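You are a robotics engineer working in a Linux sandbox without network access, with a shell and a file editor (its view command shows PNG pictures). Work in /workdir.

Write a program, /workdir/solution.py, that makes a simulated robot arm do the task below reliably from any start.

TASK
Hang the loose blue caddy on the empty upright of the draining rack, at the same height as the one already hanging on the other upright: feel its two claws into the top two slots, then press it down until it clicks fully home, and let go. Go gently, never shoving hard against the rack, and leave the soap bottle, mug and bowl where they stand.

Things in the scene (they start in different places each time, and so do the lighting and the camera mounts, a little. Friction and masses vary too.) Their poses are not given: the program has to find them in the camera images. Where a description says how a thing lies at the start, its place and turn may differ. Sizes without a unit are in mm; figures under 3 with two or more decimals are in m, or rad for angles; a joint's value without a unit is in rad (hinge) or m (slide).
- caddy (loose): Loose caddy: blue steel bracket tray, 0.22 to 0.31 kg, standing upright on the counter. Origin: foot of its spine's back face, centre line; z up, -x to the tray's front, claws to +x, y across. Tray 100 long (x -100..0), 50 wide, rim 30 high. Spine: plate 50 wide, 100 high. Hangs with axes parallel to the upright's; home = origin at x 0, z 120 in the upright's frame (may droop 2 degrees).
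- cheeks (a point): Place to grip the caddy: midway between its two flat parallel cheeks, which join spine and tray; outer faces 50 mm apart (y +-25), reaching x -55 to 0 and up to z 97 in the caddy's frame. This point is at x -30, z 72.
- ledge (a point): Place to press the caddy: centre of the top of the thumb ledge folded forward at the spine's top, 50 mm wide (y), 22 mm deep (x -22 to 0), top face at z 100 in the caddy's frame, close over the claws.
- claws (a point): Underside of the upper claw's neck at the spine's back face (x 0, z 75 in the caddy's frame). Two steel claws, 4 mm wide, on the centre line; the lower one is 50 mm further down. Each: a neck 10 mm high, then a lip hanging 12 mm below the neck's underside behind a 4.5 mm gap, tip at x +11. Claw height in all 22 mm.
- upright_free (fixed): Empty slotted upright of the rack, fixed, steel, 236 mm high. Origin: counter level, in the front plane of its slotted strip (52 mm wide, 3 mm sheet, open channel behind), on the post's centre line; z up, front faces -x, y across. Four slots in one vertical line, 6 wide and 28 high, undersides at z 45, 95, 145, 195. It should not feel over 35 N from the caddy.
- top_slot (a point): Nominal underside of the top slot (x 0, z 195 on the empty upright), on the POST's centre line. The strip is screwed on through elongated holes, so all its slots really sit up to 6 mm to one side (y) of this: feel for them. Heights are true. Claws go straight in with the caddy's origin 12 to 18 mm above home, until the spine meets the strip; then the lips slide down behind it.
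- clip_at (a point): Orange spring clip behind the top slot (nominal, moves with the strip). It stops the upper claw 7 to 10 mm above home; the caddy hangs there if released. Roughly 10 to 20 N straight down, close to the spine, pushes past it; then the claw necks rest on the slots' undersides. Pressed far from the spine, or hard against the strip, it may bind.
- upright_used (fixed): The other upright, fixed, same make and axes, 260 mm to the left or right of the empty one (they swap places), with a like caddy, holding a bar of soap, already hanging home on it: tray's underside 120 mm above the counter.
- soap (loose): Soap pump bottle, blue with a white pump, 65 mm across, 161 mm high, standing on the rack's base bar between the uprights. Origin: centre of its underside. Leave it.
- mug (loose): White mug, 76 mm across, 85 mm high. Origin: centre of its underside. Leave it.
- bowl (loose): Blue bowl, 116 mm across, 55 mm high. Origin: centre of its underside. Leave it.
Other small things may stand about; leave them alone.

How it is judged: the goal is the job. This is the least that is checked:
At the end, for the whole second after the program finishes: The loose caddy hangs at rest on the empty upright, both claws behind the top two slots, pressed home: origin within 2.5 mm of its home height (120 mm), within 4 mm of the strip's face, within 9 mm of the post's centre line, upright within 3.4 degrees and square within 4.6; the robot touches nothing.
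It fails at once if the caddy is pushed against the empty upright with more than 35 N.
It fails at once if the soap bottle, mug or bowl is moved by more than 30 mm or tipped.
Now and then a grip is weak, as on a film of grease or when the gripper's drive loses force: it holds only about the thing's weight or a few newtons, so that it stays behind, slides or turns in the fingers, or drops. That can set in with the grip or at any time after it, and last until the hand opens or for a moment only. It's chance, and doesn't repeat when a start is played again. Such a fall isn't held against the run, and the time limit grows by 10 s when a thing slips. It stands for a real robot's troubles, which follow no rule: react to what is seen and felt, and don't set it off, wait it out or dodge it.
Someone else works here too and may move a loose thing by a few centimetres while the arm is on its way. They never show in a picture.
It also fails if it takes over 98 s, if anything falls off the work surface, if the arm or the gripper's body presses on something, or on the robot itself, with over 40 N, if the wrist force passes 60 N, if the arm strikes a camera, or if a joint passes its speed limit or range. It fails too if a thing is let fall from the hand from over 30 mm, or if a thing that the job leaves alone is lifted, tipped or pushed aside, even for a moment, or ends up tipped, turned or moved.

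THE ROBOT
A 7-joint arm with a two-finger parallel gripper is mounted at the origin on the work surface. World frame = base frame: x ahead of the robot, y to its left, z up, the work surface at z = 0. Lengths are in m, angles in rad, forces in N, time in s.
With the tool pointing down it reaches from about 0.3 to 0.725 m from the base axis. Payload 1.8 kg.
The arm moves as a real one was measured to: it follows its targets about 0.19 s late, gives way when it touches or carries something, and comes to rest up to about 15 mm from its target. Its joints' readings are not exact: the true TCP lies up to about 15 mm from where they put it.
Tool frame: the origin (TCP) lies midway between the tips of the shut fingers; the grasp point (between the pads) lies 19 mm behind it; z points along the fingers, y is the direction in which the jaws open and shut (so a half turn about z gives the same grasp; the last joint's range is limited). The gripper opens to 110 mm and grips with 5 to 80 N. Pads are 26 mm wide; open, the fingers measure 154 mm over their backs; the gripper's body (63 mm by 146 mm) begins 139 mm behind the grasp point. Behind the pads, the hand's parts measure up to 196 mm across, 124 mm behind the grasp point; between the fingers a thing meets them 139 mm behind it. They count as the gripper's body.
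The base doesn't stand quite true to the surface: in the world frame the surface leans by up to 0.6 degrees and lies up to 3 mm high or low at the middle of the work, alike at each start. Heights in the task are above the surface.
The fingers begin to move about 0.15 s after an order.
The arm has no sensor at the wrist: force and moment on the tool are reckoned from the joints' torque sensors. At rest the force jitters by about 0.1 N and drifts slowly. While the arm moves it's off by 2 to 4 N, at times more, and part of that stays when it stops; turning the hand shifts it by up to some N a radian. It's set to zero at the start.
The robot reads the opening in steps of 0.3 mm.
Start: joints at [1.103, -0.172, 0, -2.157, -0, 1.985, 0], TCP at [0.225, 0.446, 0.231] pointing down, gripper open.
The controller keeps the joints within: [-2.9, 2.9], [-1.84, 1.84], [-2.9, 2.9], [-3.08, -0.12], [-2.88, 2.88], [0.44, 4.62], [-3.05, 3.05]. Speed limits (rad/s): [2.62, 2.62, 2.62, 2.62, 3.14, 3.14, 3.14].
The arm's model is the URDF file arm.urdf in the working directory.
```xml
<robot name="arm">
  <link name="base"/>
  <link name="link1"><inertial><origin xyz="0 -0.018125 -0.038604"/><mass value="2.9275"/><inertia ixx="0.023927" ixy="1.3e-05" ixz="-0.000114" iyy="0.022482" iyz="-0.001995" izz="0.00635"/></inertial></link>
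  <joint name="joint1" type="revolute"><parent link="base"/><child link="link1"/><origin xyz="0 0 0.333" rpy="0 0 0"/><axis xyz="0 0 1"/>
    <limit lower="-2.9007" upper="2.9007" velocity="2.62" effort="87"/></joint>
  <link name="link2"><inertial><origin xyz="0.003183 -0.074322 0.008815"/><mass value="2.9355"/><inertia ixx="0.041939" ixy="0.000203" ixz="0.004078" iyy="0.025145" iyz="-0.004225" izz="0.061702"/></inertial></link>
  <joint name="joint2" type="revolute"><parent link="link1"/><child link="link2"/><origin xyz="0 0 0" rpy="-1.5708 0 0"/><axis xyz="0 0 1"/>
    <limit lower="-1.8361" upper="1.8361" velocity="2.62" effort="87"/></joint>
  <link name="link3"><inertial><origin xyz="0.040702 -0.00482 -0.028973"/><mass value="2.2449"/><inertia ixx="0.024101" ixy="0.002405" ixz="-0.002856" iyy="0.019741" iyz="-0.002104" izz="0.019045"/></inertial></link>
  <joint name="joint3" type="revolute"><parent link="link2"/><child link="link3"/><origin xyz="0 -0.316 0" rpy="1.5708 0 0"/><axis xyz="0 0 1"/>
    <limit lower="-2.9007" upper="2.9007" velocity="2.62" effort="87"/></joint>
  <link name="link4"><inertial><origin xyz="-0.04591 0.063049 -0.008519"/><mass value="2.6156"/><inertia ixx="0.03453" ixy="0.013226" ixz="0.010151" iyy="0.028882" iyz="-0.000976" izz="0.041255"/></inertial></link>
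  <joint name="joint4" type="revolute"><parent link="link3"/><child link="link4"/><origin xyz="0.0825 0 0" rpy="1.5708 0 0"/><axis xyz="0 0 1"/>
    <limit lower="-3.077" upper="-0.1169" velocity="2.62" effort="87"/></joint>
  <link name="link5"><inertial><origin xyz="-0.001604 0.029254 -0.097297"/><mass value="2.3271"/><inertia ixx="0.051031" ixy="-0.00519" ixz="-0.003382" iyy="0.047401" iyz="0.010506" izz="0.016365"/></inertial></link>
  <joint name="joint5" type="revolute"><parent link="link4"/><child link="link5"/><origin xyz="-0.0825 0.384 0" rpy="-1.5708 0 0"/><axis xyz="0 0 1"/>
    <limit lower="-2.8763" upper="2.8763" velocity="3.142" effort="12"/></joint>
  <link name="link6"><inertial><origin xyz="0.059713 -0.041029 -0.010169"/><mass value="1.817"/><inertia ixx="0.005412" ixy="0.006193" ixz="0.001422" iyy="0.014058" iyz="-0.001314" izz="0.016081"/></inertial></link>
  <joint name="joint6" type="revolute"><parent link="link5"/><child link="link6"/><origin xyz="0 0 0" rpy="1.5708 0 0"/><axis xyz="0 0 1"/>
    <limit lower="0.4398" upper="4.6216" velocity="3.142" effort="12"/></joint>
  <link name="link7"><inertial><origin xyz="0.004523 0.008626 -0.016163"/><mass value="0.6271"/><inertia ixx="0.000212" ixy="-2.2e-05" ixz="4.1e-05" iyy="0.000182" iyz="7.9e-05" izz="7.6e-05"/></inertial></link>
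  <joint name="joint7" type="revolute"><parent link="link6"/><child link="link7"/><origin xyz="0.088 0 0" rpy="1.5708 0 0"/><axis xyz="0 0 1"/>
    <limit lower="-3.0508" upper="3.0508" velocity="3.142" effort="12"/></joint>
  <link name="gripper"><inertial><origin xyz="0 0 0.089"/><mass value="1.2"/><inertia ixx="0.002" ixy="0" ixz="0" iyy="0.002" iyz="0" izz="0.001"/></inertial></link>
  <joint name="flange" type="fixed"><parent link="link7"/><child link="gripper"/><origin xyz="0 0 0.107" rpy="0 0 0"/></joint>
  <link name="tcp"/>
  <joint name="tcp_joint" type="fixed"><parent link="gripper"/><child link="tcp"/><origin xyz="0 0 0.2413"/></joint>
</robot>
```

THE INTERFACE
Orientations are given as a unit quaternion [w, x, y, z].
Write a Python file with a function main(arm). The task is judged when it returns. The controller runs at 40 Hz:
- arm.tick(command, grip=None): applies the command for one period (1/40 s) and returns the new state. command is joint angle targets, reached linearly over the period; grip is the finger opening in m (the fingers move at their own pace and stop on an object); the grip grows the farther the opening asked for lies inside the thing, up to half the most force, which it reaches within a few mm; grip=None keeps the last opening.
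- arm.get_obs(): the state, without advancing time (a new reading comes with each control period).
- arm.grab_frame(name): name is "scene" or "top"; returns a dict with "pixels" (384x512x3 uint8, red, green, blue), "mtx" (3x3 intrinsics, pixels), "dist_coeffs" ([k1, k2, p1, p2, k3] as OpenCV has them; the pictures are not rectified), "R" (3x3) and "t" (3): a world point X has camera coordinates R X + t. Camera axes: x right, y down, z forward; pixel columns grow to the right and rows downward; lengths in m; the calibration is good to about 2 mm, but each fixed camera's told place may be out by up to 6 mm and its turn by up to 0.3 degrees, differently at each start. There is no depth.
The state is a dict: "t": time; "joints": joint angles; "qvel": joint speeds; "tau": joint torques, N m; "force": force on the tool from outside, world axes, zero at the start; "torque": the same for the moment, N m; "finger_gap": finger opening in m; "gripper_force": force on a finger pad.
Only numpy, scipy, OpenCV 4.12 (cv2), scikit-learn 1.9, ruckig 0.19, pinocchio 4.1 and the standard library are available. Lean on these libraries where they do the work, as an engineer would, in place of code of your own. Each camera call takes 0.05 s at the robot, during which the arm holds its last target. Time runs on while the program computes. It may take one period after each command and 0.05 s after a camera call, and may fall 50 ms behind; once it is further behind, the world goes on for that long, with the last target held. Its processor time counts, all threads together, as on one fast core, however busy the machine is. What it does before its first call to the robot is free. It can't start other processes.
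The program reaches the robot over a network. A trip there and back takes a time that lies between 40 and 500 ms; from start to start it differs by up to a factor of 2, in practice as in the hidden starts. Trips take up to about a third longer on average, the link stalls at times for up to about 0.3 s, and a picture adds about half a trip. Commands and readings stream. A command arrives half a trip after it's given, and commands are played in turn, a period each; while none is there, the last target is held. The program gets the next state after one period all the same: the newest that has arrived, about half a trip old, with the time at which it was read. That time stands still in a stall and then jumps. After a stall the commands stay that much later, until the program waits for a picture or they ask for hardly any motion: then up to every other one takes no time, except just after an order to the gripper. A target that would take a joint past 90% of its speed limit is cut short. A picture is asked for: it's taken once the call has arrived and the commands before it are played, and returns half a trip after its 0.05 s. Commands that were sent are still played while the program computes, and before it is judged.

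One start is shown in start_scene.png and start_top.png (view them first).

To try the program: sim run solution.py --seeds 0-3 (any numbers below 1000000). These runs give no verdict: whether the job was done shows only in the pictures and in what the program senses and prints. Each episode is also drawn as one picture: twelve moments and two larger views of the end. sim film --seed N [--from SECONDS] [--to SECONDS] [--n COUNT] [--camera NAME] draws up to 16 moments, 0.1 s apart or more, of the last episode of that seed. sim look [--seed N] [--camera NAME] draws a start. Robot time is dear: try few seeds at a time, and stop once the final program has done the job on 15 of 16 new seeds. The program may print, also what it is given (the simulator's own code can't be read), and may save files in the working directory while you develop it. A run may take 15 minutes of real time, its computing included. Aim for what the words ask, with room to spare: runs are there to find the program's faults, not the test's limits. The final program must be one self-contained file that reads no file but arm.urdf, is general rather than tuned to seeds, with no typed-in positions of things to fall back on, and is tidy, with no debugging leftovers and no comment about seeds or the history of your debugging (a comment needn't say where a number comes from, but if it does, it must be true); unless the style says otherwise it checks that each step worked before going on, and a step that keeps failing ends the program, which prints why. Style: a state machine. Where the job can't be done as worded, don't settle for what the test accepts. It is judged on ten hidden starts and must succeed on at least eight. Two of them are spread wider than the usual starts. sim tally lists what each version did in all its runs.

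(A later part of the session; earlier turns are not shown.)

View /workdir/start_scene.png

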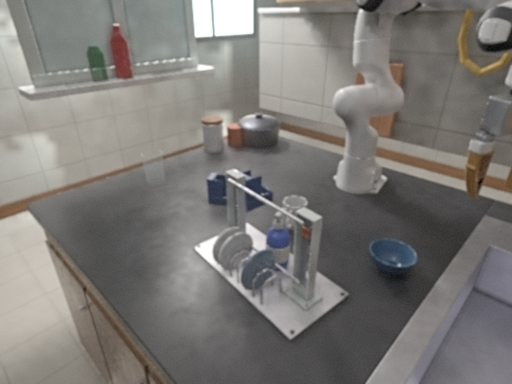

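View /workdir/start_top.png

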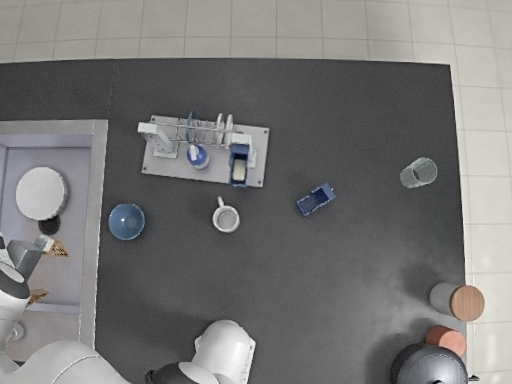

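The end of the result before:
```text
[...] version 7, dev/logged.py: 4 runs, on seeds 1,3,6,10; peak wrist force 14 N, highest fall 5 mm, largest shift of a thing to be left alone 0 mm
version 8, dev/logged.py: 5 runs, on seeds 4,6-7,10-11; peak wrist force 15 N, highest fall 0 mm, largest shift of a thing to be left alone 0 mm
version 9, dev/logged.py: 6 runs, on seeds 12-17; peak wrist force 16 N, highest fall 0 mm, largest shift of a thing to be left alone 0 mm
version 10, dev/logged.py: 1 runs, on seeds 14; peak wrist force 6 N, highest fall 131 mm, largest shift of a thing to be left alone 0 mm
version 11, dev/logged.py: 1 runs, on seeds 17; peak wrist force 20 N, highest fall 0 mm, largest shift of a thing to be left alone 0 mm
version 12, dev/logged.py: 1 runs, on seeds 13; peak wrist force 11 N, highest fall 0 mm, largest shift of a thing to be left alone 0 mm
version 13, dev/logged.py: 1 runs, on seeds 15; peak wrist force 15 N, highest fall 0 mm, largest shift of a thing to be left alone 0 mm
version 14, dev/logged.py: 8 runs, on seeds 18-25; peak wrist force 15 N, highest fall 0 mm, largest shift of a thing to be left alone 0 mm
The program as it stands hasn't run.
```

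```bash
cd /workdir && sed -n 798,838p solution.py; sed -n 1100,1130p solution.py; cat dev/wrap.txt; cat dev/pl.py; grep -n -A75 "seed 22" data/all.txt | tail -90
```

View /tmp/c.png

```text
    def look(self):
        """Hover by the caddy, leaning out of the top camera's way, and see both it and the fingers."""
        robot = self.robot
        middle = self.caddy.act(np.array([-45 * MM, 0, 0]))
        bearing = np.arctan2(middle[1], middle[0])
        aside = np.array([np.sin(bearing), -np.cos(bearing), 0])
        if aside @ (self.top_eye - middle) > 0.03:
            aside = -aside
        spot = middle + 0.05 * aside + [0, 0, 0.16]
        spot[:2] *= min(1, LEANING_REACH / np.linalg.norm(spot[:2]))
        by_rack = self.rack.actInv(spot)
        if clearance(by_rack[None], RACK) < 0.2 and abs(by_rack[1]) < 0.25:
            spot[2] = TRAVEL_HEIGHT
        lean = pin.exp3(29 * DEG * np.cross([0, 0, 1], aside))
        choices = [pin.SE3(lean @ (pose(yaw=bearing + turn) * FLIP).rotation, spot) for turn in (-90 * DEG, 90 * DEG)]
        wrist = robot.solve(self.grasp_pose(), robot.target)[6]
        tool = min(choices, key=lambda choice: abs(robot.solve(choice, robot.target)[6] - wrist))
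        here = robot.fk(robot.target)
        far = np.linalg.norm(spot - here.translation) > 0.2
        way = [at_height(here, TRAVEL_HEIGHT), at_height(tool, TRAVEL_HEIGHT)] if far else []
        robot.opening = OPEN
        robot.move(*way, tool, speed=0.6)
        robot.settle(5 * MM, least=0.2)
        top = self.view("top")
        fingers = place(robot.tool, finger_shapes(robot.state["finger_gap"]))
        sighting = Sighting(top, top.orange, lambda x: fingers + x, lambda p: np.ones(len(p), bool))
        drift, _, mismatch = fit_outline([sighting], np.zeros(3), [10 * MM, 10 * MM, 2 * MM])
        print("DRIFT", drift / MM, mismatch)
        if mismatch < 0.35:
            self.drift = drift
        caddy = self.find_caddy(top)
        if caddy is None or np.linalg.norm(caddy.translation - self.caddy.translation) > 0.12:
            return self.divert("recover", "the caddy is not where it was")
        self.caddy = caddy
        return "grasp"

    def grasp(self):
        """Lower the open fingers over the cheeks and shut them."""
        robot = self.robot
        glimpse = self.glimpse()
        tool = self.grasp_pose()


def main(arm):
    try:
        Job(arm).run()
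    except Failure as failure:
        print(f"Stopped: {failure}")


import pickle as _pk, sys as _sys
np.set_printoptions(precision=1,suppress=True,linewidth=150)
class _Spy:
    def __init__(s,arm): s.a=arm;s.log=[];s.pics=[];s.job=None
    def tag(s):
        f=_sys._getframe(2)
        while f and f.f_back and f.f_back.f_code.co_name!='run': f=f.f_back
        return f.f_code.co_name
    def get_obs(s): return s.a.get_obs()
    t0=None;over=False;hide=False
    def fault(s,g):
        if not FAULT or s.over: return g
        st,delay,opening,dur,s.hide=FAULT;t=s.job.robot.time
        if s.t0 is None and s.job.state==st: s.t0=t
        if s.t0 is None or t<s.t0+delay: return g
        if g>.06 or t>s.t0+delay+dur: s.over=True;return g
        return opening
    def tick(s,c,g=None):
        g=s.fault(g);st=s.a.tick(c,g);j=s.job;f=getattr(j,'feel',None)
        s.log.append(dict(st,cmd=np.array(c),des=j.robot.target.copy(),bias=j.robot.bias.copy(),tag=s.tag(),feel=None if f is None else np.array([f.now,f.anchor,f.now*0,np.r_[f.load,0,0,0]])))
        return dict(st,gripper_force=40) if s.hide else st
    def grab_frame(s,n):
        f=s.a.grab_frame(n);j=s.job;h=lambda k:getattr(j,k).homogeneous.copy() if getattr(j,k,None) is not None else None
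        s.pics.append(dict(name=n,frame=f,tag=s.tag(),state=s.a.get_obs(),**{k:h(k) for k in('in_hand','caddy')}));return f
def main(arm):
    s=_Spy(arm);s.job=j=Job(s)
    try: j.run()
    except Failure as e: print('Stopped:',e)
    finally:
        name='data/r_%08d.pkl'%(int(abs(s.pics[0]['frame']['t'][0])*1e8)%10**8)
        _pk.dump(dict(log=s.log,pics=s.pics,corr=j.corrections,**{k:getattr(j,k).homogeneous for k in('rack','upright') if hasattr(j,k)}),open(name,'wb'));print(name)
import sys,pickle;sys.path.insert(0,'.')
from solution import *
from plot import plot
d=pickle.load(open(f'data/run{sys.argv[1]}.pkl','rb'));L=d['log']
if len(sys.argv)>2 and sys.argv[2]=='all':
    class A:
        def get_obs(s):return L[0]
    r=Robot(A());G=lambda k:np.array([l[k] for l in L]);P=lambda k:np.array([r.fk(q).translation for q in G(k)])*1e3
    plot(G('t'),[('p',P('joints')),('err',(P('joints')-np.roll(P('des'),4,0)).clip(-15,15)),('F',G('force')),('bias',G('bias')),('gap,gf',np.c_[G('finger_gap')*1e3,G('gripper_force')])],'/tmp/a.png',G('tag'),W=1500,H=190)
else:
    t0,t1=(float(x) for x in sys.argv[2:4]) if len(sys.argv)>3 else (0,999)
    L=[l for l in L if l['feel'] is not None and t0<l['t']<t1];G=lambda k:np.array([l[k] for l in L]);f=G('feel')
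    plot(G('t'),[(n,f[:,:2,k]*1e3) for k,n in enumerate('xyz')]+[('rpy',np.degrees(f[:,0,3:])),('load',f[:,3,:3])],'/tmp/a.png',G('tag'),W=1500,H=180)
417:seed 22: ran (81.4 s, 1.46 s of it while the program computed)
418-  peaks (forces smoothed over 0.04 s; joint_speed as a share of its limit): {'wrist_N': 15.12, 'joint_speed': 0.54}
419-  printed:
420-      0.0 s  survey
421-      0.6 s  look
422-    DRIFT [ 2.6 13.8 -0.5] 0.4343256221722633
423-      6.7 s  grasp
424-    STAY [ 1.3 -1.5] 0.17600756858795374
425-    STAY [ 0.9 -2.4] 0.16747771325240465
426-     12.5 s  carry
427-     15.8 s  sight
428-    SIGHT [-3.4 11.4 -4.5 -6.9] -4.112711866573176 0.08721025240711167
429-    SIGHT [-3.2 12.  -5.5 -5.8] -2.7448566808944816 [ 4.7  4.3  3.3  2.6 15.9] 0.08065506497738255
430-     18.0 s  touch
431-    TOUCH [ -4.8  -0.1 198.8  -0.5  80.7   0.5] [-4.8 -4.1 -3. ]
432-     22.3 s  search
433-     28.5 s  insert
434-    SLOT [ -4.8  -4.3 209.4  -4.2  70.5  -3.4]
435-     28.6 s  seat
436-    SEATED [  0.3  -1.5 210.8  -7.   13.2   0.2] 6.126754873333861
437-             the spine did not meet the strip
438-     30.3 s  back_out
439-     32.5 s  sight
440-    SIGHT [ 1.7  2.6 -1.5 -0.1] -11.863409962282393 0.07259174737731557
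441-             the caddy is not held as it should be
442-     33.0 s  put_down
443-     40.0 s  look
444-    DRIFT [ 2.3 13.7 -0.3] 0.47091414692320527
445-     42.5 s  grasp
446-    STAY [ 1.2 -1.5] 0.19339905091175943
447-    STAY [ 0.9 -2.4] 0.18912035069808816
448-     47.7 s  carry
449-     51.1 s  sight
450-    SIGHT [ 5.3 -1.4 -1.5  3.8] 2.748208597598614 0.07232945844332517
451-    SIGHT [ 2.9  0.8 -0.9  5.9] 1.509173631791301 [ 4.7  4.3  3.3  2.8 16.9] 0.06296408944047545
452-     53.6 s  touch
453-    TOUCH [  7.3  -0.9 199.1   0.1  79.2   0.9] [7.3 6.1 4.3]
454-     58.6 s  search
455-     66.8 s  insert
456-    SLOT [  7.6   6.2 217.4 -11.6  69.1 -10.7]
457-     73.0 s  seat
458-    SEATED [ 16.3   4.8 222.8 -36.9   5.5   0.4] 8.726088499296832
459-     74.7 s  press
460-    PRESSED [ 15.3   5.7 203.1 -31.7  24.1   2. ] -1.170239704482795 17.4 [ 0.  -0.9 14.5]
461-    TUGGED -0.5089613913709153
462-     78.1 s  release
463-     79.5 s  verify
464-    HANG [-0.1  3.2  1.6 -2.2] [ 0.7  1.9  2.1 14.4] 0.13391519086885914
465-     79.9 s  the caddy hangs home
466-    data/r_08907244.pkl
467-seed 23: ran (41.02 s, 1.15 s of it while the program computed)
468-  peaks (forces smoothed over 0.04 s; joint_speed as a share of its limit): {'wrist_N': 12.69, 'joint_speed': 0.36}; upsets: ['caddy was moved 27 mm at 5.1 s']
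469-  printed:
470-      0.0 s  survey
471-      0.6 s  look
472-    DRIFT [ 3.9  8.  -0.3] 0.15200238202290825
473-      7.3 s  grasp
474-    STAY [ 3.7 -2.2] 0.08156399048482924
475-    STAY [ 4.  -2.1] 0.0791785861525857
476-     12.2 s  carry
477-     18.4 s  sight
478-    SIGHT [-2.2  0.2  5.8 -1.3] 0.4441815123010241 0.06922124593272262
479-    SIGHT [-4.3  3.5  6.1  2.8] 0.6501406946810588 [ 4.2  3.   3.1  1.5 10.7] 0.06031725115408724
480-     20.8 s  touch
481-    TOUCH [ 10.5   0.6 198.3  -0.3  80.7  -1.1] [10.5  6.8  6.7]
482-     26.0 s  search
483-     32.2 s  insert
484-    SLOT [ 10.9   4.2 220.3   0.3  68.3  -3. ]
485-     33.1 s  seat
486-    SEATED [ 20.8   5.6 222.2 -12.1   9.9  -0.9] 10.77188224118257
487-     34.9 s  press
488-    PRESSED [ 18.9   5.5 202.7 -16.4  28.3  -0.9] -4.038776436810915 14.7 [ 1.  -0.3 12.5]
489-    TUGGED -0.07525049526652464
490-     37.8 s  release
491-     39.3 s  verify
492-    HANG [-0.   3.8  2.2 -3.1] [ 0.7  1.5  1.8 16.7] 0.10172747559199337
--
555:seed 22 drawn, picture: /workdir/pics/film_49_22.png
556-seed 23 drawn, picture: /workdir/pics/film_49_23.png
557-seed 24 drawn, picture: /workdir/pics/film_49_24.png
558-seed 25 drawn, picture: /workdir/pics/film_49_25.png
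559-8 run
```

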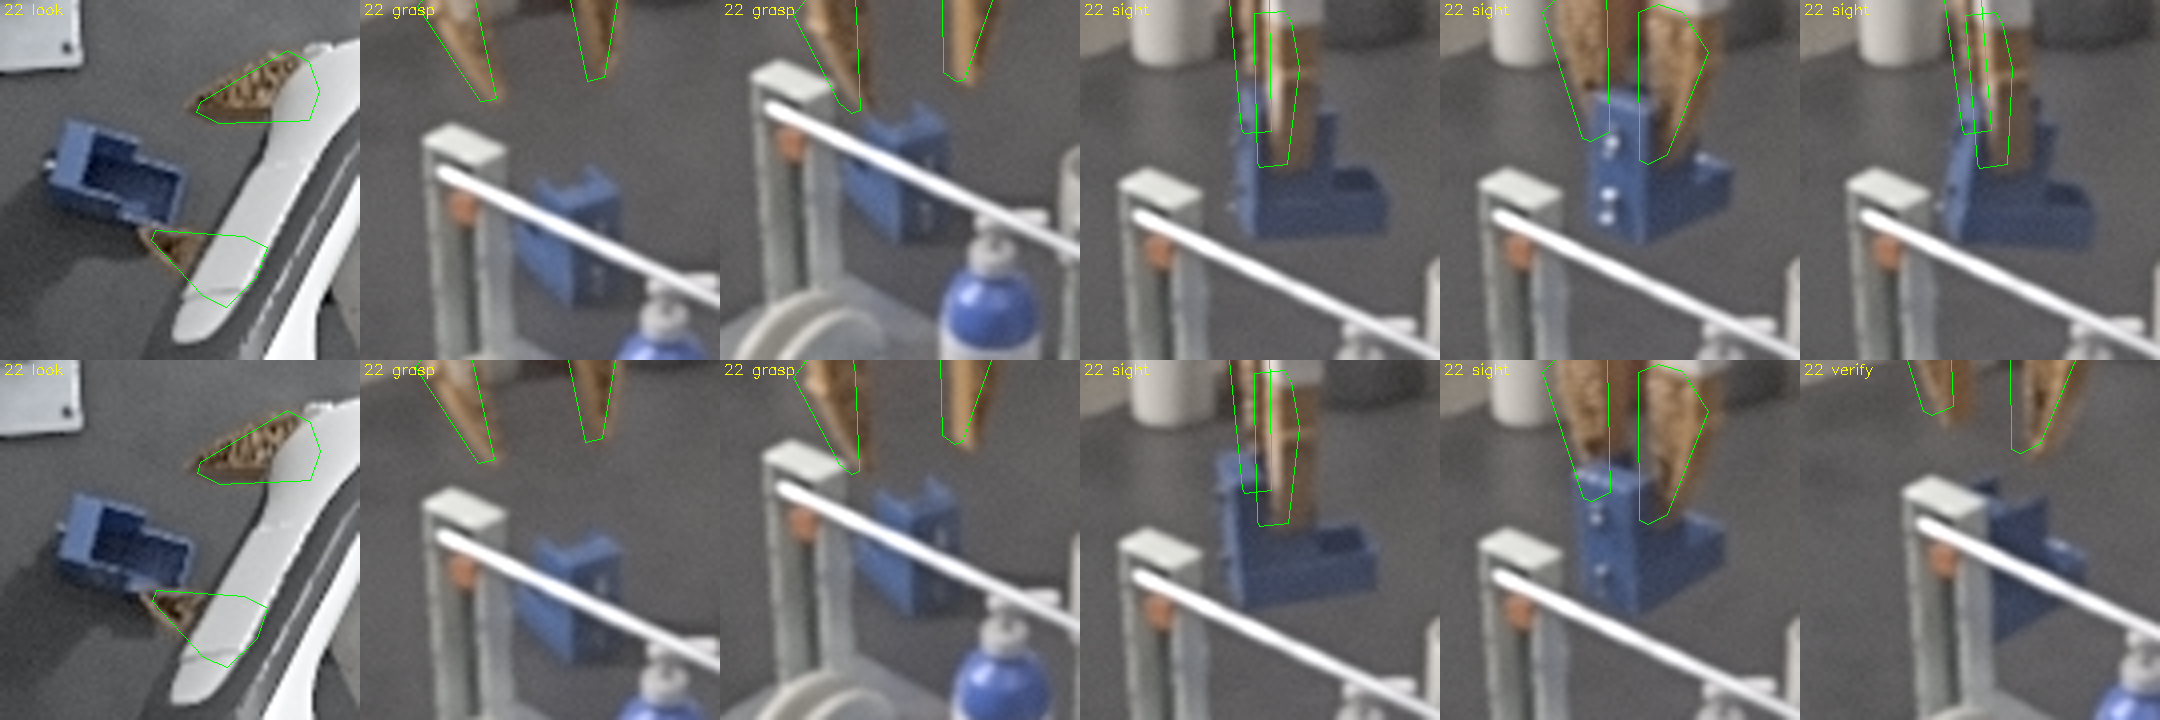

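```bash
cd /workdir && python dev/pl.py 22 17 33 && cp /tmp/a.png /tmp/a1.png && python dev/pl.py 22 53 78 && cp /tmp/a.png /tmp/a2.png && python dev/pl.py 22 all; grep -E "^seed [0-9]+: ran|DRIFT|SIGHT|SEATED" data/all.txt | tail -90 | sed -E 's/([0-9]\.[0-9]{2})[0-9]+/\1/g'
```

View /tmp/a1.png

View /tmp/a2.png

View /tmp/a.png

```text
seed 13: ran (41.85 s, 1.18 s of it while the program computed)
    DRIFT [6.1 6.5 0. ] 0.17
    SIGHT [-4.3  4.7  2.4 -4.6] 3.13 0.07
    SIGHT [-7.5  7.9  2.7 -0.3] 2.34 [ 4.4  3.8  3.3  2.1 13.2] 0.06
    SEATED [ 17.2   3.3 221.1   0.9   5.5   3.8] 10.17
seed 14: ran (37.3 s, 1.12 s of it while the program computed)
    DRIFT [ 6.4 10.7 -0.2] 0.15
    SIGHT [-1.2  0.2  2.  -0.8] 0.56 0.06
    SIGHT [-2.9  3.9  2.2  3. ] 0.15 [ 4.8  4.   3.2  2.7 18.4] 0.06
    SEATED [ 14.9   4.2 219.8  -9.4   8.6  -0. ] 10.76
seed 15: ran (39.13 s, 0.97 s of it while the program computed)
    DRIFT [6.8 4.1 0. ] 0.15
    SIGHT [-3.7  3.9 -2.  -3.6] -0.89 0.08
    SIGHT [-6.1  4.3 -2.5 -1.8] -0.50 [ 4.3  5.3  3.2  3.8 18.3] 0.08
    SEATED [ 13.3   5.2 218.2  -3.3   5.1   2.6] 10.28
seed 16: ran (44.32 s, 1.08 s of it while the program computed)
    DRIFT [6.3 4.7 0. ] 0.17
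    SIGHT [-5.7  4.6  1.8 -5.4] 2.76 0.08
    SIGHT [-9.3  8.   1.9 -1. ] 1.86 [ 4.3  3.6  3.6  1.9 13.7] 0.07
    SEATED [ 16.8   5.7 220.9 -20.9   6.2  -4.5] 10.70
seed 17: ran (37.37 s, 0.9 s of it while the program computed)
    DRIFT [7.9 6.6 0.1] 0.14
    SIGHT [-0.3  4.4 -3.3 -1.5] 2.90 0.08
    SIGHT [-2.5  6.  -3.1  0. ] 1.57 [ 4.5  5.2  3.   3.7 16.5] 0.08
    SEATED [ 11.5   6.8 218.4  -4.    3.9  -4. ] 10.22
seed 14: ran (21.6 s, 0.96 s of it while the program computed)
    DRIFT [ 6.3 10.7 -0.2] 0.14
seed 17: ran (48.03 s, 1.26 s of it while the program computed)
    DRIFT [8.  6.2 0. ] 0.14
    SIGHT [-0.3  4.5 -3.5 -1.5] 3.12 0.09
    SIGHT [-2.7  6.4 -3.1  0.3] 1.76 [ 4.5  5.2  3.   3.7 16.7] 0.08
    SEATED [ 11.9   6.1 217.3  -4.2   5.4  -5. ] 10.17
seed 13: ran (53.65 s, 1.46 s of it while the program computed)
    DRIFT [6.  6.7 0. ] 0.16
    SIGHT [-4.4  4.4  1.8 -4.5] 3.62 0.08
    SIGHT [-7.   6.8  2.4 -1.5] 2.64 [ 4.3  3.9  3.4  2.1 13.3] 0.06
    SEATED [ 31.4   2.3 225.5   4.5   4.2   3.3] 18.25
    SIGHT [-3.3 -5.8 -4.5  0.6] -3.86 1.68
    DRIFT [ 5.1  5.6 -0. ] 0.16
seed 15: ran (57.2 s, 1.14 s of it while the program computed)
    DRIFT [ 7.6  5.  -0.2] 0.16
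    DRIFT [ 5.8  5.  -0.1] 0.15
    SIGHT [-4.   2.8 -0.1 -3.5] -0.72 0.08
    SIGHT [-8.   4.8 -2.4  0. ] -0.12 [ 4.4  5.3  3.2  3.9 19.3] 0.10
    SEATED [ 13.2   6.5 216.5 -30.7   6.2   3.5] 10.76
seed 18: ran (38.13 s, 1.12 s of it while the program computed)
    DRIFT [ 6.2  8.1 -0.2] 0.16
    SIGHT [-3.2  1.4  0.6 -2.5] 1.68 0.07
    SIGHT [-4.6  1.9  0.2 -1.6] 1.15 [ 4.5  5.2  3.5  3.9 19.3] 0.09
    SEATED [ 10.6   4.2 217.1  -3.7   3.9  -4.7] 10.71
seed 19: ran (37.11 s, 0.87 s of it while the program computed)
    DRIFT [ 8.8 12.9 -0.2] 0.20
    SIGHT [-0.1 -0.7  2.1  0.2] 4.01 0.07
    SIGHT [-2.8  2.1  3.   3. ] 2.17 [ 4.4  4.8  3.2  3.2 16.1] 0.07
    SEATED [ 15.7   6.1 220.5  -0.9   6.2   0.7] 10.50
seed 20: ran (36.6 s, 0.68 s of it while the program computed)
    DRIFT [ 8.4  3.8 -0. ] 0.16
    SIGHT [-2.7  5.4 -0.9 -4. ] 3.89 0.09
    SIGHT [-4.7  7.8  0.1 -3.2] 1.28 [ 4.9  4.6  3.   3.1 18.8] 0.07
    SEATED [ 15.   -1.4 219.5  -5.    2.6  -3.5] 9.94
seed 21: ran (34.84 s, 0.77 s of it while the program computed)
    DRIFT [10.1  6.8  0. ] 0.17
    SIGHT [-0.5  2.1 -0.7 -0.9] 2.22 0.08
    SIGHT [-3.1  3.6 -0.3  0.4] 0.80 [ 4.7  5.4  3.1  4.  21. ] 0.07
    SEATED [ 11.9  -3.  217.   -1.3   8.3  -1.4] 10.51
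seed 22: ran (81.4 s, 1.46 s of it while the program computed)
    DRIFT [ 2.6 13.8 -0.5] 0.43
    SIGHT [-3.4 11.4 -4.5 -6.9] -4.11 0.08
    SIGHT [-3.2 12.  -5.5 -5.8] -2.74 [ 4.7  4.3  3.3  2.6 15.9] 0.08
    SEATED [  0.3  -1.5 210.8  -7.   13.2   0.2] 6.12
    SIGHT [ 1.7  2.6 -1.5 -0.1] -11.86 0.07
    DRIFT [ 2.3 13.7 -0.3] 0.47
    SIGHT [ 5.3 -1.4 -1.5  3.8] 2.74 0.07
    SIGHT [ 2.9  0.8 -0.9  5.9] 1.50 [ 4.7  4.3  3.3  2.8 16.9] 0.06
    SEATED [ 16.3   4.8 222.8 -36.9   5.5   0.4] 8.72
seed 23: ran (41.02 s, 1.15 s of it while the program computed)
    DRIFT [ 3.9  8.  -0.3] 0.15
    SIGHT [-2.2  0.2  5.8 -1.3] 0.44 0.06
    SIGHT [-4.3  3.5  6.1  2.8] 0.65 [ 4.2  3.   3.1  1.5 10.7] 0.06
    SEATED [ 20.8   5.6 222.2 -12.1   9.9  -0.9] 10.77
seed 24: ran (38.68 s, 0.92 s of it while the program computed)
    DRIFT [ 9.1  9.5 -0.1] 0.19
    SIGHT [-5.1  5.   2.8 -5.3] 3.36 0.08
    SIGHT [-6.5  6.7  3.1 -3.4] 2.55 [ 4.9  3.3  3.1  1.8 13.9] 0.07
    SEATED [ 17.1  -2.4 220.9   5.8   5.4  -4.1] 9.87
seed 25: ran (43.8 s, 1.22 s of it while the program computed)
    DRIFT [ 3.7  3.4 -0.2] 0.16
    SIGHT [-3.7  2.8  3.2 -3.3] 2.32 0.08
    SIGHT [-5.9  6.3  4.  -0.3] 1.26 [ 4.9  3.4  3.6  2.1 16.3] 0.06
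    SEATED [ 19.2   6.9 222.3 -12.4   4.   -5.3] 10.72
```

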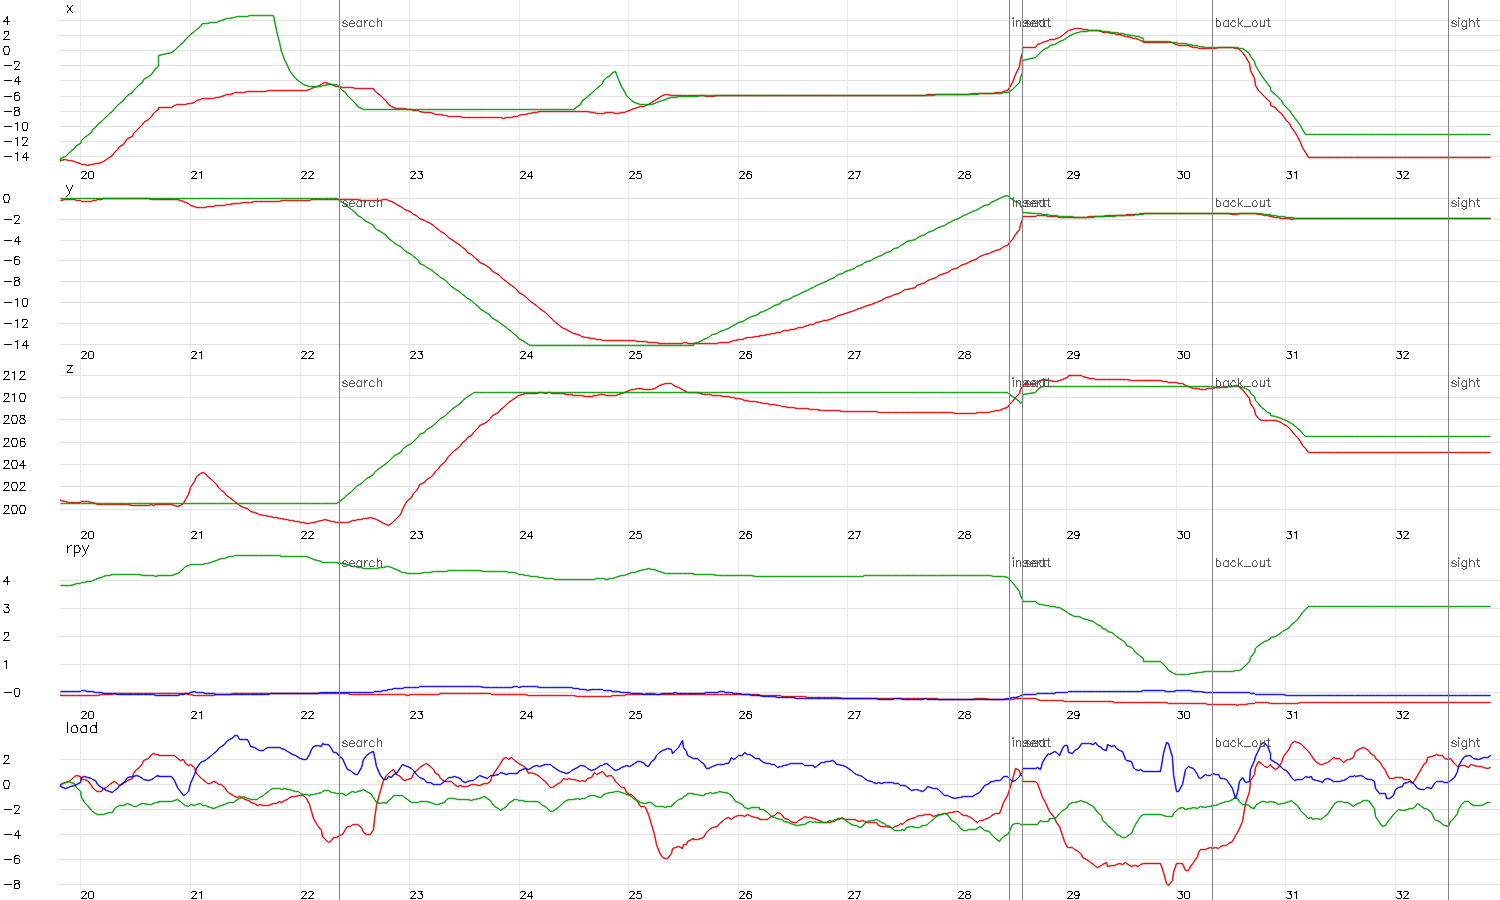

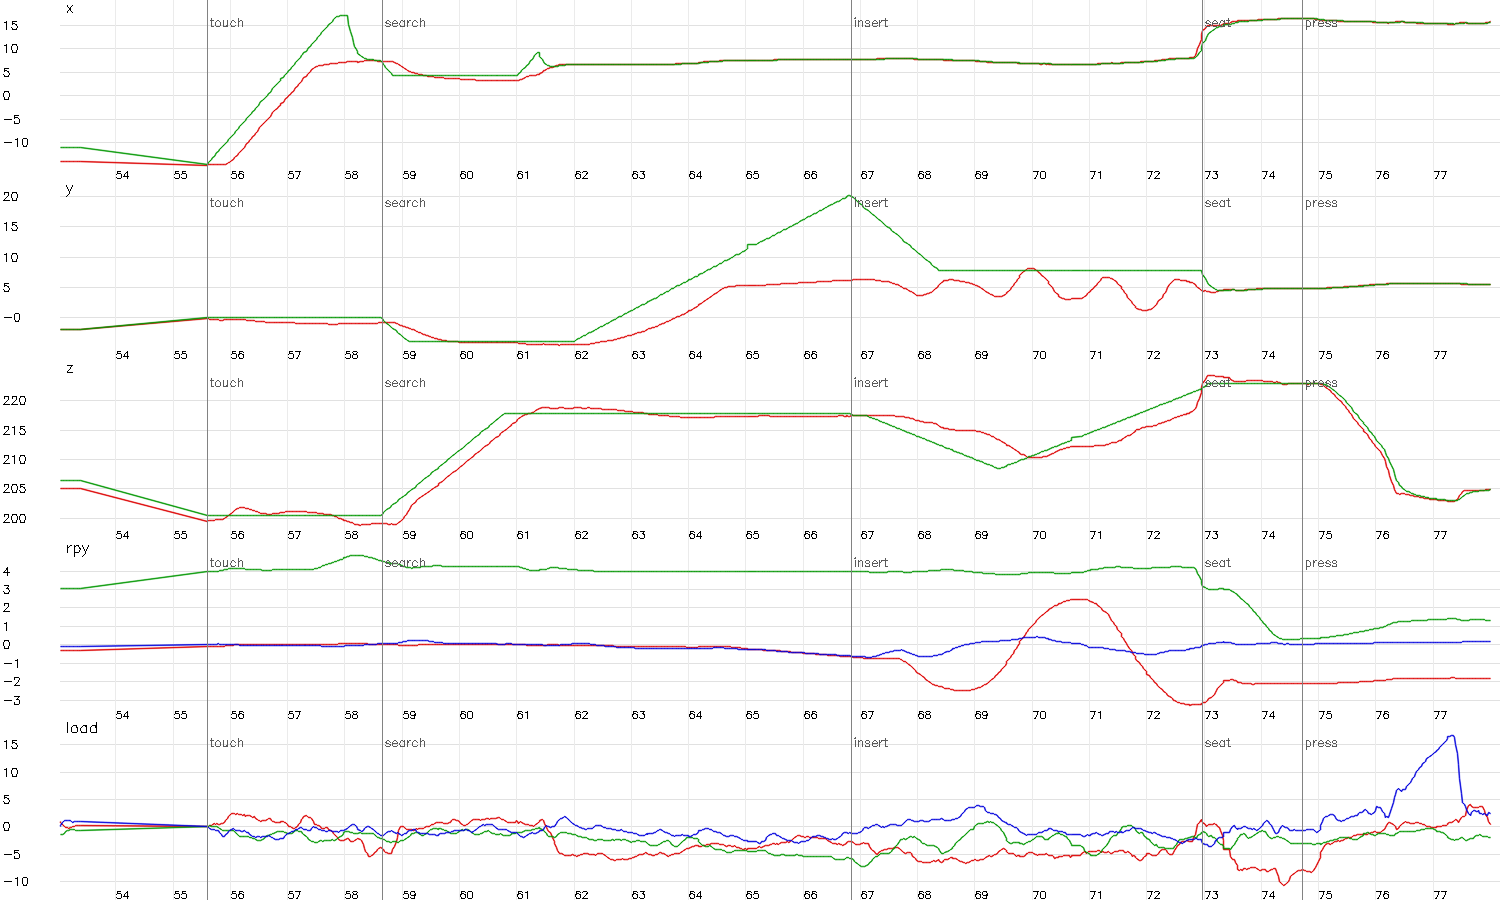

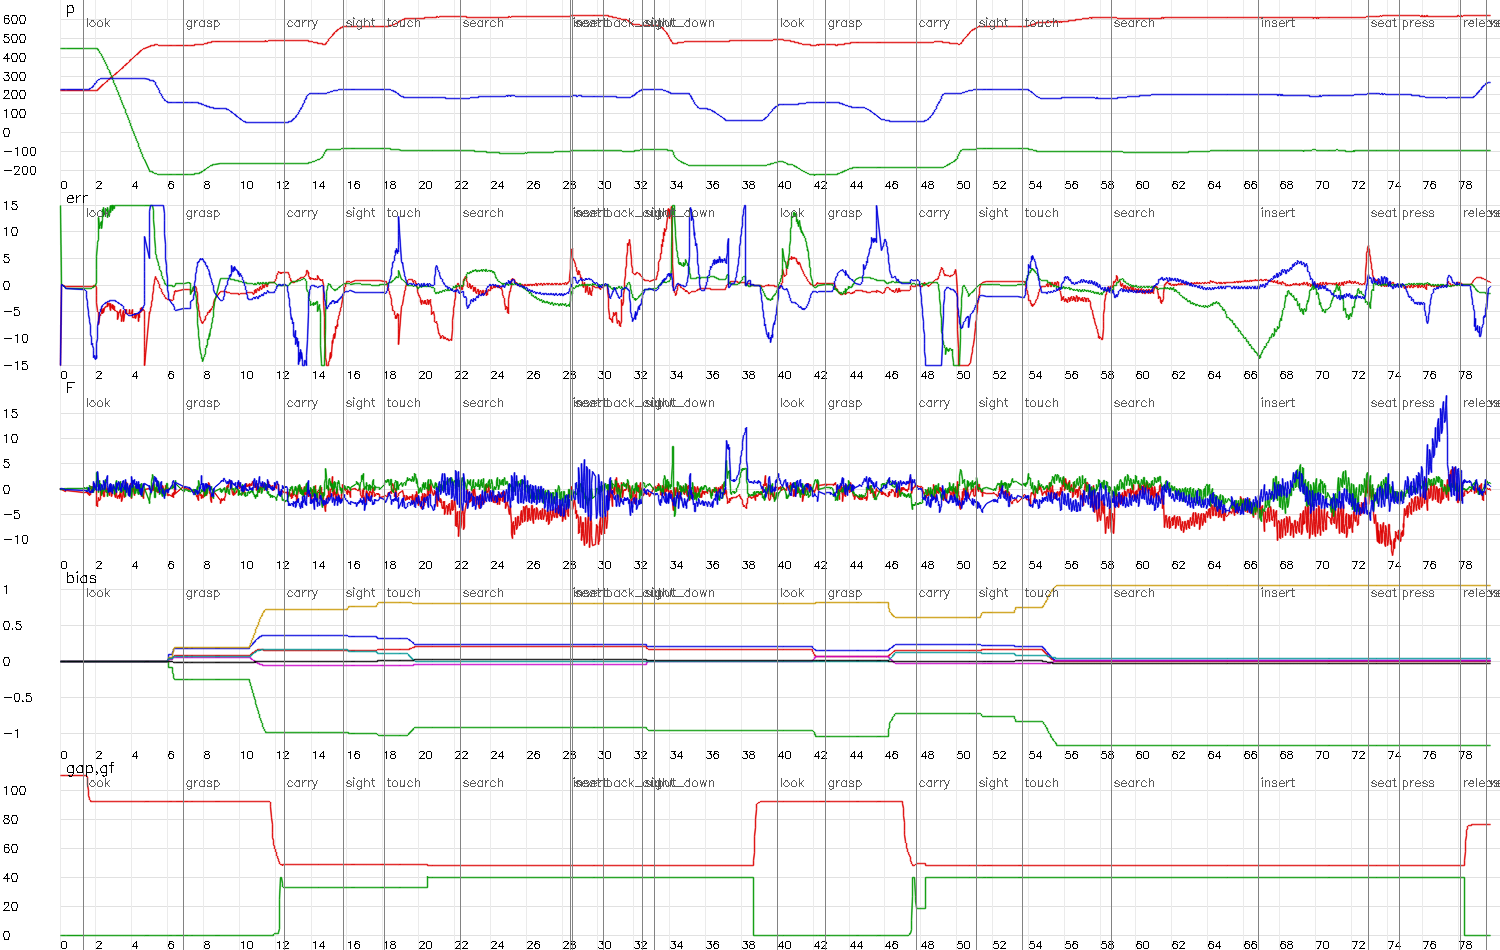

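```bash
cd /workdir && cat > dev/gf.py <<'E'
import sys,pickle,glob;sys.path.insert(0,'.')
from solution import *
np.set_printoptions(precision=1,suppress=True,linewidth=150)
for sd in [1,3,4,6,7]+list(range(10,26)):
    try:d=pickle.load(open(f'data/run{sd}.pkl','rb'))
    except Exception as e: continue
    L=d['log'];out=[];last=None
    for l in L:
        k=(round(l['gripper_force']/3)*3,round(l['finger_gap']*1e3,1))
        if l['finger_gap']<.0515 and k!=last: out.append(f"{l['t']:.1f}{l['tag'][:2]}:{l['gripper_force']:.0f}/{k[1]}")
        last=k
    print(sd,' '.join(out[:22]))
    class A:
        def get_obs(s):return L[0]
    r=Robot(A())
    for p in d['pics']:
        if p['tag']!='look':continue
        top=View(p['frame'],d['corr']['top']);fingers=place(r.fk(np.array(p['state']['joints'])),finger_shapes(p['state']['finger_gap']))
        body=widen(np.uint8((top.grey>130)&(top.orange<0.1)),1)>0
        res=[]
        for us in (lambda p:np.ones(len(p),bool),lambda p:~at(body,p)):
            x,c,m=fit_outline([Sighting(top,top.orange,lambda x:fingers+x,us)],np.zeros(3),[.01,.01,.002]);res+=[x/MM,np.sqrt(np.diag(c))/MM,round(m,2)]
        print('      ',*res)
E
python dev/gf.py; grep -h upsets data/all.txt | sed 's/.*upsets//' | sort | uniq | head -30
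```

```text
1 12.5gr:1/51.3 12.5gr:1/50.3 12.5gr:9/49.4 12.6gr:27/48.8 12.6gr:40/48.2 14.2tu:5/49.7 23.5gr:1/51.3 23.6gr:2/50.3 23.6gr:18/49.4 23.6gr:35/48.8 23.6gr:40/48.8 37.2to:40/48.5 37.7to:40/48.8 37.7to:40/48.5 37.8to:40/48.8 37.9to:40/48.5 38.0to:40/48.8 38.0se:40/48.5 38.1se:40/48.8 38.2se:40/48.5 38.3se:40/48.8 38.3se:40/48.5
       [ 5.8  7.8 -0.2] [0.7 1.  2. ] 0.16 [5.3 6.4 0. ] [0.7 1.1 2. ] 0.12
       [ 5.5  7.4 -0.1] [0.7 1.  2. ] 0.17 [5.1 6.4 0.1] [0.7 1.1 2. ] 0.13
3 11.7gr:1/51.3 11.8gr:1/50.3 11.8gr:9/49.4 11.8gr:14/49.4 11.8gr:40/48.2 36.0re:22/48.8
       [7.5 2.8 0.1] [0.6 0.9 2. ] 0.16 [6.8 1.8 0.3] [0.7 1.  2. ] 0.13
4 12.4gr:1/51.3 12.5gr:8/49.7 12.5gr:17/49.4 12.5gr:40/48.8 34.9se:40/48.5 34.9se:40/48.8 35.1se:40/48.5 35.1se:40/48.8 38.3pr:40/48.5 39.2re:4/50.3
       [4.6 6.4 0. ] [0.7 1.  2. ] 0.17 [3.8 5.4 0.2] [0.7 1.1 2. ] 0.14
6 11.6gr:1/51.3 11.6gr:6/49.7 11.6gr:21/49.1 11.7gr:40/48.5 13.3tu:4/50.0 22.9gr:0/51.3 22.9gr:1/50.7 22.9gr:8/49.7 23.0gr:32/48.8 23.0gr:40/48.8 23.4ca:40/48.5 47.6re:4/50.0
       [11.8  5.1  0.1] [0.7 1.  2. ] 0.15 [11.3  4.2  0.3] [0.7 1.1 2. ] 0.11
       [11.4  4.8  0. ] [0.7 1.  2. ] 0.15 [10.9  3.7  0.2] [0.7 1.1 2. ] 0.11
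7 11.8gr:1/51.3 11.8gr:1/51.0 11.9gr:3/50.0 11.9gr:17/49.1 11.9gr:28/48.8 12.0gr:40/48.2 35.6re:21/48.8 35.6re:0/51.3
       [ 5.6  7.7 -0.1] [0.7 1.  2. ] 0.16 [5.2 6.8 0. ] [0.7 1.  2. ] 0.13
10 12.4gr:1/51.3 12.4gr:3/50.3 12.4gr:10/49.7 12.5gr:29/48.8 12.5gr:40/48.5
       [ 7.5  7.1 -0.1] [0.6 0.9 2. ] 0.17 [6.3 5.3 0.2] [0.7 1.  2. ] 0.13
11 12.5gr:2/51.3 12.6gr:3/50.3 12.6gr:14/49.4 12.6gr:34/48.5 12.6gr:40/48.5
       [5.2 0.5 0.1] [0.7 1.1 2. ] 0.17 [ 4.3 -0.8  0.3] [0.7 1.1 2. ] 0.14
12 13.0gr:1/51.3 13.0gr:1/50.7 13.0gr:15/49.4 13.1gr:35/48.5 13.1gr:40/48.5 34.3se:40/48.2 34.4se:40/48.5 34.6se:40/48.2 34.6se:40/48.5 34.7se:40/48.2 34.8se:40/48.5 34.9se:40/48.2 34.9se:40/48.5 35.0se:40/48.2 35.1se:40/48.5 35.3se:40/48.2 35.3se:40/48.5 35.4se:40/48.2 35.4se:40/48.5 35.5se:40/48.2 35.6se:40/48.5 39.2re:40/48.2
       [ 3.8  6.5 -0.3] [0.6 1.1 2. ] 0.18 [2.9 4.7 0.1] [0.7 1.1 2. ] 0.13
13 13.3gr:1/51.3 13.4gr:1/50.3 13.4gr:9/49.4 13.4gr:26/48.8 13.4gr:40/48.2 24.9to:24/48.8 24.9to:13/49.4 25.0to:8/49.7 25.0to:5/49.7 25.0to:4/49.7 33.1se:6/49.7 33.2se:4/49.7 33.3se:5/49.7 33.4se:4/49.7 33.4se:5/49.7 34.7ba:3/49.7 38.5ba:1/49.7 48.0pu:0/50.3
       [ 5.3  6.3 -0. ] [0.7 1.1 2. ] 0.17 [4.2 4.6 0.3] [0.7 1.2 2. ] 0.13
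       [ 6.   6.6 -0. ] [0.7 1.2 2. ] 0.16 [5.1 5.4 0.2] [0.7 1.2 2. ] 0.12
14 11.7gr:1/51.3 11.7gr:1/50.3 11.7gr:6/49.7 11.8gr:29/48.8 11.8gr:40/48.5 14.6ca:3/50.0 15.0ca:0/49.1 15.0ca:0/45.7 15.1ca:0/41.8 15.1re:0/40.8 15.1re:0/39.3 15.1re:0/38.7 15.2re:0/38.4 15.2re:0/38.1 15.3re:0/39.6 15.3re:0/44.8
       [ 5.8 10.7 -0.2] [0.8 1.  2. ] 0.15 [ 5.8 10.6 -0.2] [0.8 1.  2. ] 0.13
15 12.3gr:2/51.3 12.3gr:3/50.3 12.3gr:15/49.4 12.3gr:30/48.8 12.4gr:40/48.5 14.4ca:14/49.4 14.4ca:11/49.4 14.5ca:10/49.7 18.8pu:7/49.7 28.3gr:1/51.3 28.3gr:3/50.3 28.3gr:14/49.4 28.4gr:33/48.5 28.4gr:40/48.5 53.9re:4/50.0
       [ 4.7  4.3 -0.2] [0.6 0.9 2. ] 0.16 [3.  1.6 0.2] [0.8 1.2 2. ] 0.09
       [ 5.5  4.8 -0.1] [0.7 0.9 2. ] 0.16 [3.9 1.8 0.3] [0.8 1.2 2. ] 0.1
16 14.4gr:1/50.7 14.4gr:6/49.7 14.4gr:15/49.4 14.4gr:37/48.5 14.4gr:40/48.5
       [ 5.2  4.6 -0. ] [0.7 1.1 2. ] 0.17 [4.4 3.2 0.2] [0.7 1.2 2. ] 0.12
17 12.6gr:2/51.3 12.7gr:3/50.7 12.7gr:10/49.7 12.7gr:28/48.8 12.7gr:40/48.5 32.3pr:21/49.1 32.3pr:12/49.4 32.3pr:10/49.7 32.3pr:7/49.7 32.4pr:5/50.0 32.5pr:4/50.0 33.9pr:3/49.7 35.0re:0/50.3 40.5re:0/51.3 40.5re:1/50.3 40.5re:14/49.4 40.6re:30/48.5 40.6re:40/48.2 44.9re:0/51.3
       [7.3 6.2 0. ] [0.7 0.9 2. ] 0.15 [6.3 5.1 0.2] [0.7 1.1 2. ] 0.12
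18 12.8gr:1/51.3 12.8gr:2/50.3 12.9gr:5/49.7 12.9gr:27/48.8 12.9gr:40/48.5 26.6se:40/48.2 26.6se:40/48.5 26.7se:40/48.2 26.8se:40/48.5 26.9se:40/48.2 26.9se:40/48.5 27.0se:40/48.2 27.1se:40/48.5 27.1se:40/48.2 27.2se:40/48.5 27.3se:40/48.2 27.4se:40/48.5 27.4se:40/48.2 27.5se:40/48.5 27.6se:40/48.2 27.6se:40/48.5 27.8se:40/48.2
       [ 6.2  8.1 -0.2] [0.7 1.  2. ] 0.17 [5.2 6.  0.1] [0.7 1.1 2. ] 0.12
19 12.1gr:2/50.7 12.1gr:10/49.7 12.1gr:28/48.8 12.2gr:40/48.5 34.2re:4/50.0
       [ 8.8 12.9 -0.2] [0.8 1.  2. ] 0.2 [7.9 9.9 0. ] [0.8 1.4 2. ] 0.15
20 12.2gr:1/51.3 12.2gr:3/50.3 12.2gr:9/49.4 12.3gr:26/48.8 12.3gr:40/48.2 33.5re:20/48.8
       [ 8.4  3.8 -0. ] [0.7 1.  2. ] 0.17 [7.6 2.5 0.2] [0.7 1.1 2. ] 0.12
21 11.9gr:2/50.3 11.9gr:11/49.4 12.0gr:30/48.8 12.0gr:40/48.5 32.0re:4/50.0
       [10.1  6.8  0. ] [0.7 1.  2. ] 0.17 [9.4 5.5 0.2] [0.7 1.1 2. ] 0.14
22 12.2gr:2/51.3 12.2gr:4/50.3 12.3gr:25/49.1 12.3gr:40/48.8 12.4gr:36/48.2 12.4gr:33/48.5 20.5to:40/48.2 38.7pu:0/51.3 47.5gr:4/50.3 47.5gr:10/49.7 47.5gr:26/48.8 47.5gr:40/48.2 47.7gr:26/48.8 47.7gr:24/48.8 47.7gr:19/49.1 48.3ca:40/48.2 78.3re:0/51.3
       [ 2.6 13.8 -0.5] [0.7 0.9 2. ] 0.43 [1.2 8.5 0.1] [0.9 1.4 2. ] 0.14
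       [ 2.3 13.7 -0.3] [0.7 0.9 2. ] 0.47 [1.2 8.1 0.3] [0.9 1.5 2. ] 0.2
23 11.9gr:1/51.3 11.9gr:3/50.3 11.9gr:21/49.1 11.9gr:40/48.5 38.1re:18/49.1
       [ 3.9  8.  -0.3] [0.7 0.9 2. ] 0.15 [ 3.5  6.8 -0.1] [0.8 1.1 2. ] 0.13
24 12.2gr:3/51.3 12.3gr:3/50.3 12.3gr:15/49.4 12.3gr:37/48.8 12.3gr:40/48.5 35.7re:4/50.3
       [ 9.1  9.5 -0.1] [0.7 1.1 2. ] 0.19 [8.2 7.7 0.2] [0.7 1.2 2. ] 0.14
25 13.7gr:3/50.3 13.7gr:11/49.7 13.8gr:31/48.8 13.8gr:40/48.5 13.8gr:40/48.8 14.2ca:40/48.5 40.9re:4/50.0
       [ 3.7  3.4 -0.2] [0.7 1.1 2. ] 0.17 [2.5 1.6 0.1] [0.8 1.2 2. ] 0.12
: ['caddy was moved 20 mm at 5.9 s']
: ['caddy was moved 26 mm at 5.6 s']
: ['caddy was moved 27 mm at 5.1 s']
: ['caddy was moved 32 mm at 6.3 s']
: ['caddy was moved 35 mm at 5.7 s']
: ['caddy was moved 35 mm at 6.4 s']
```

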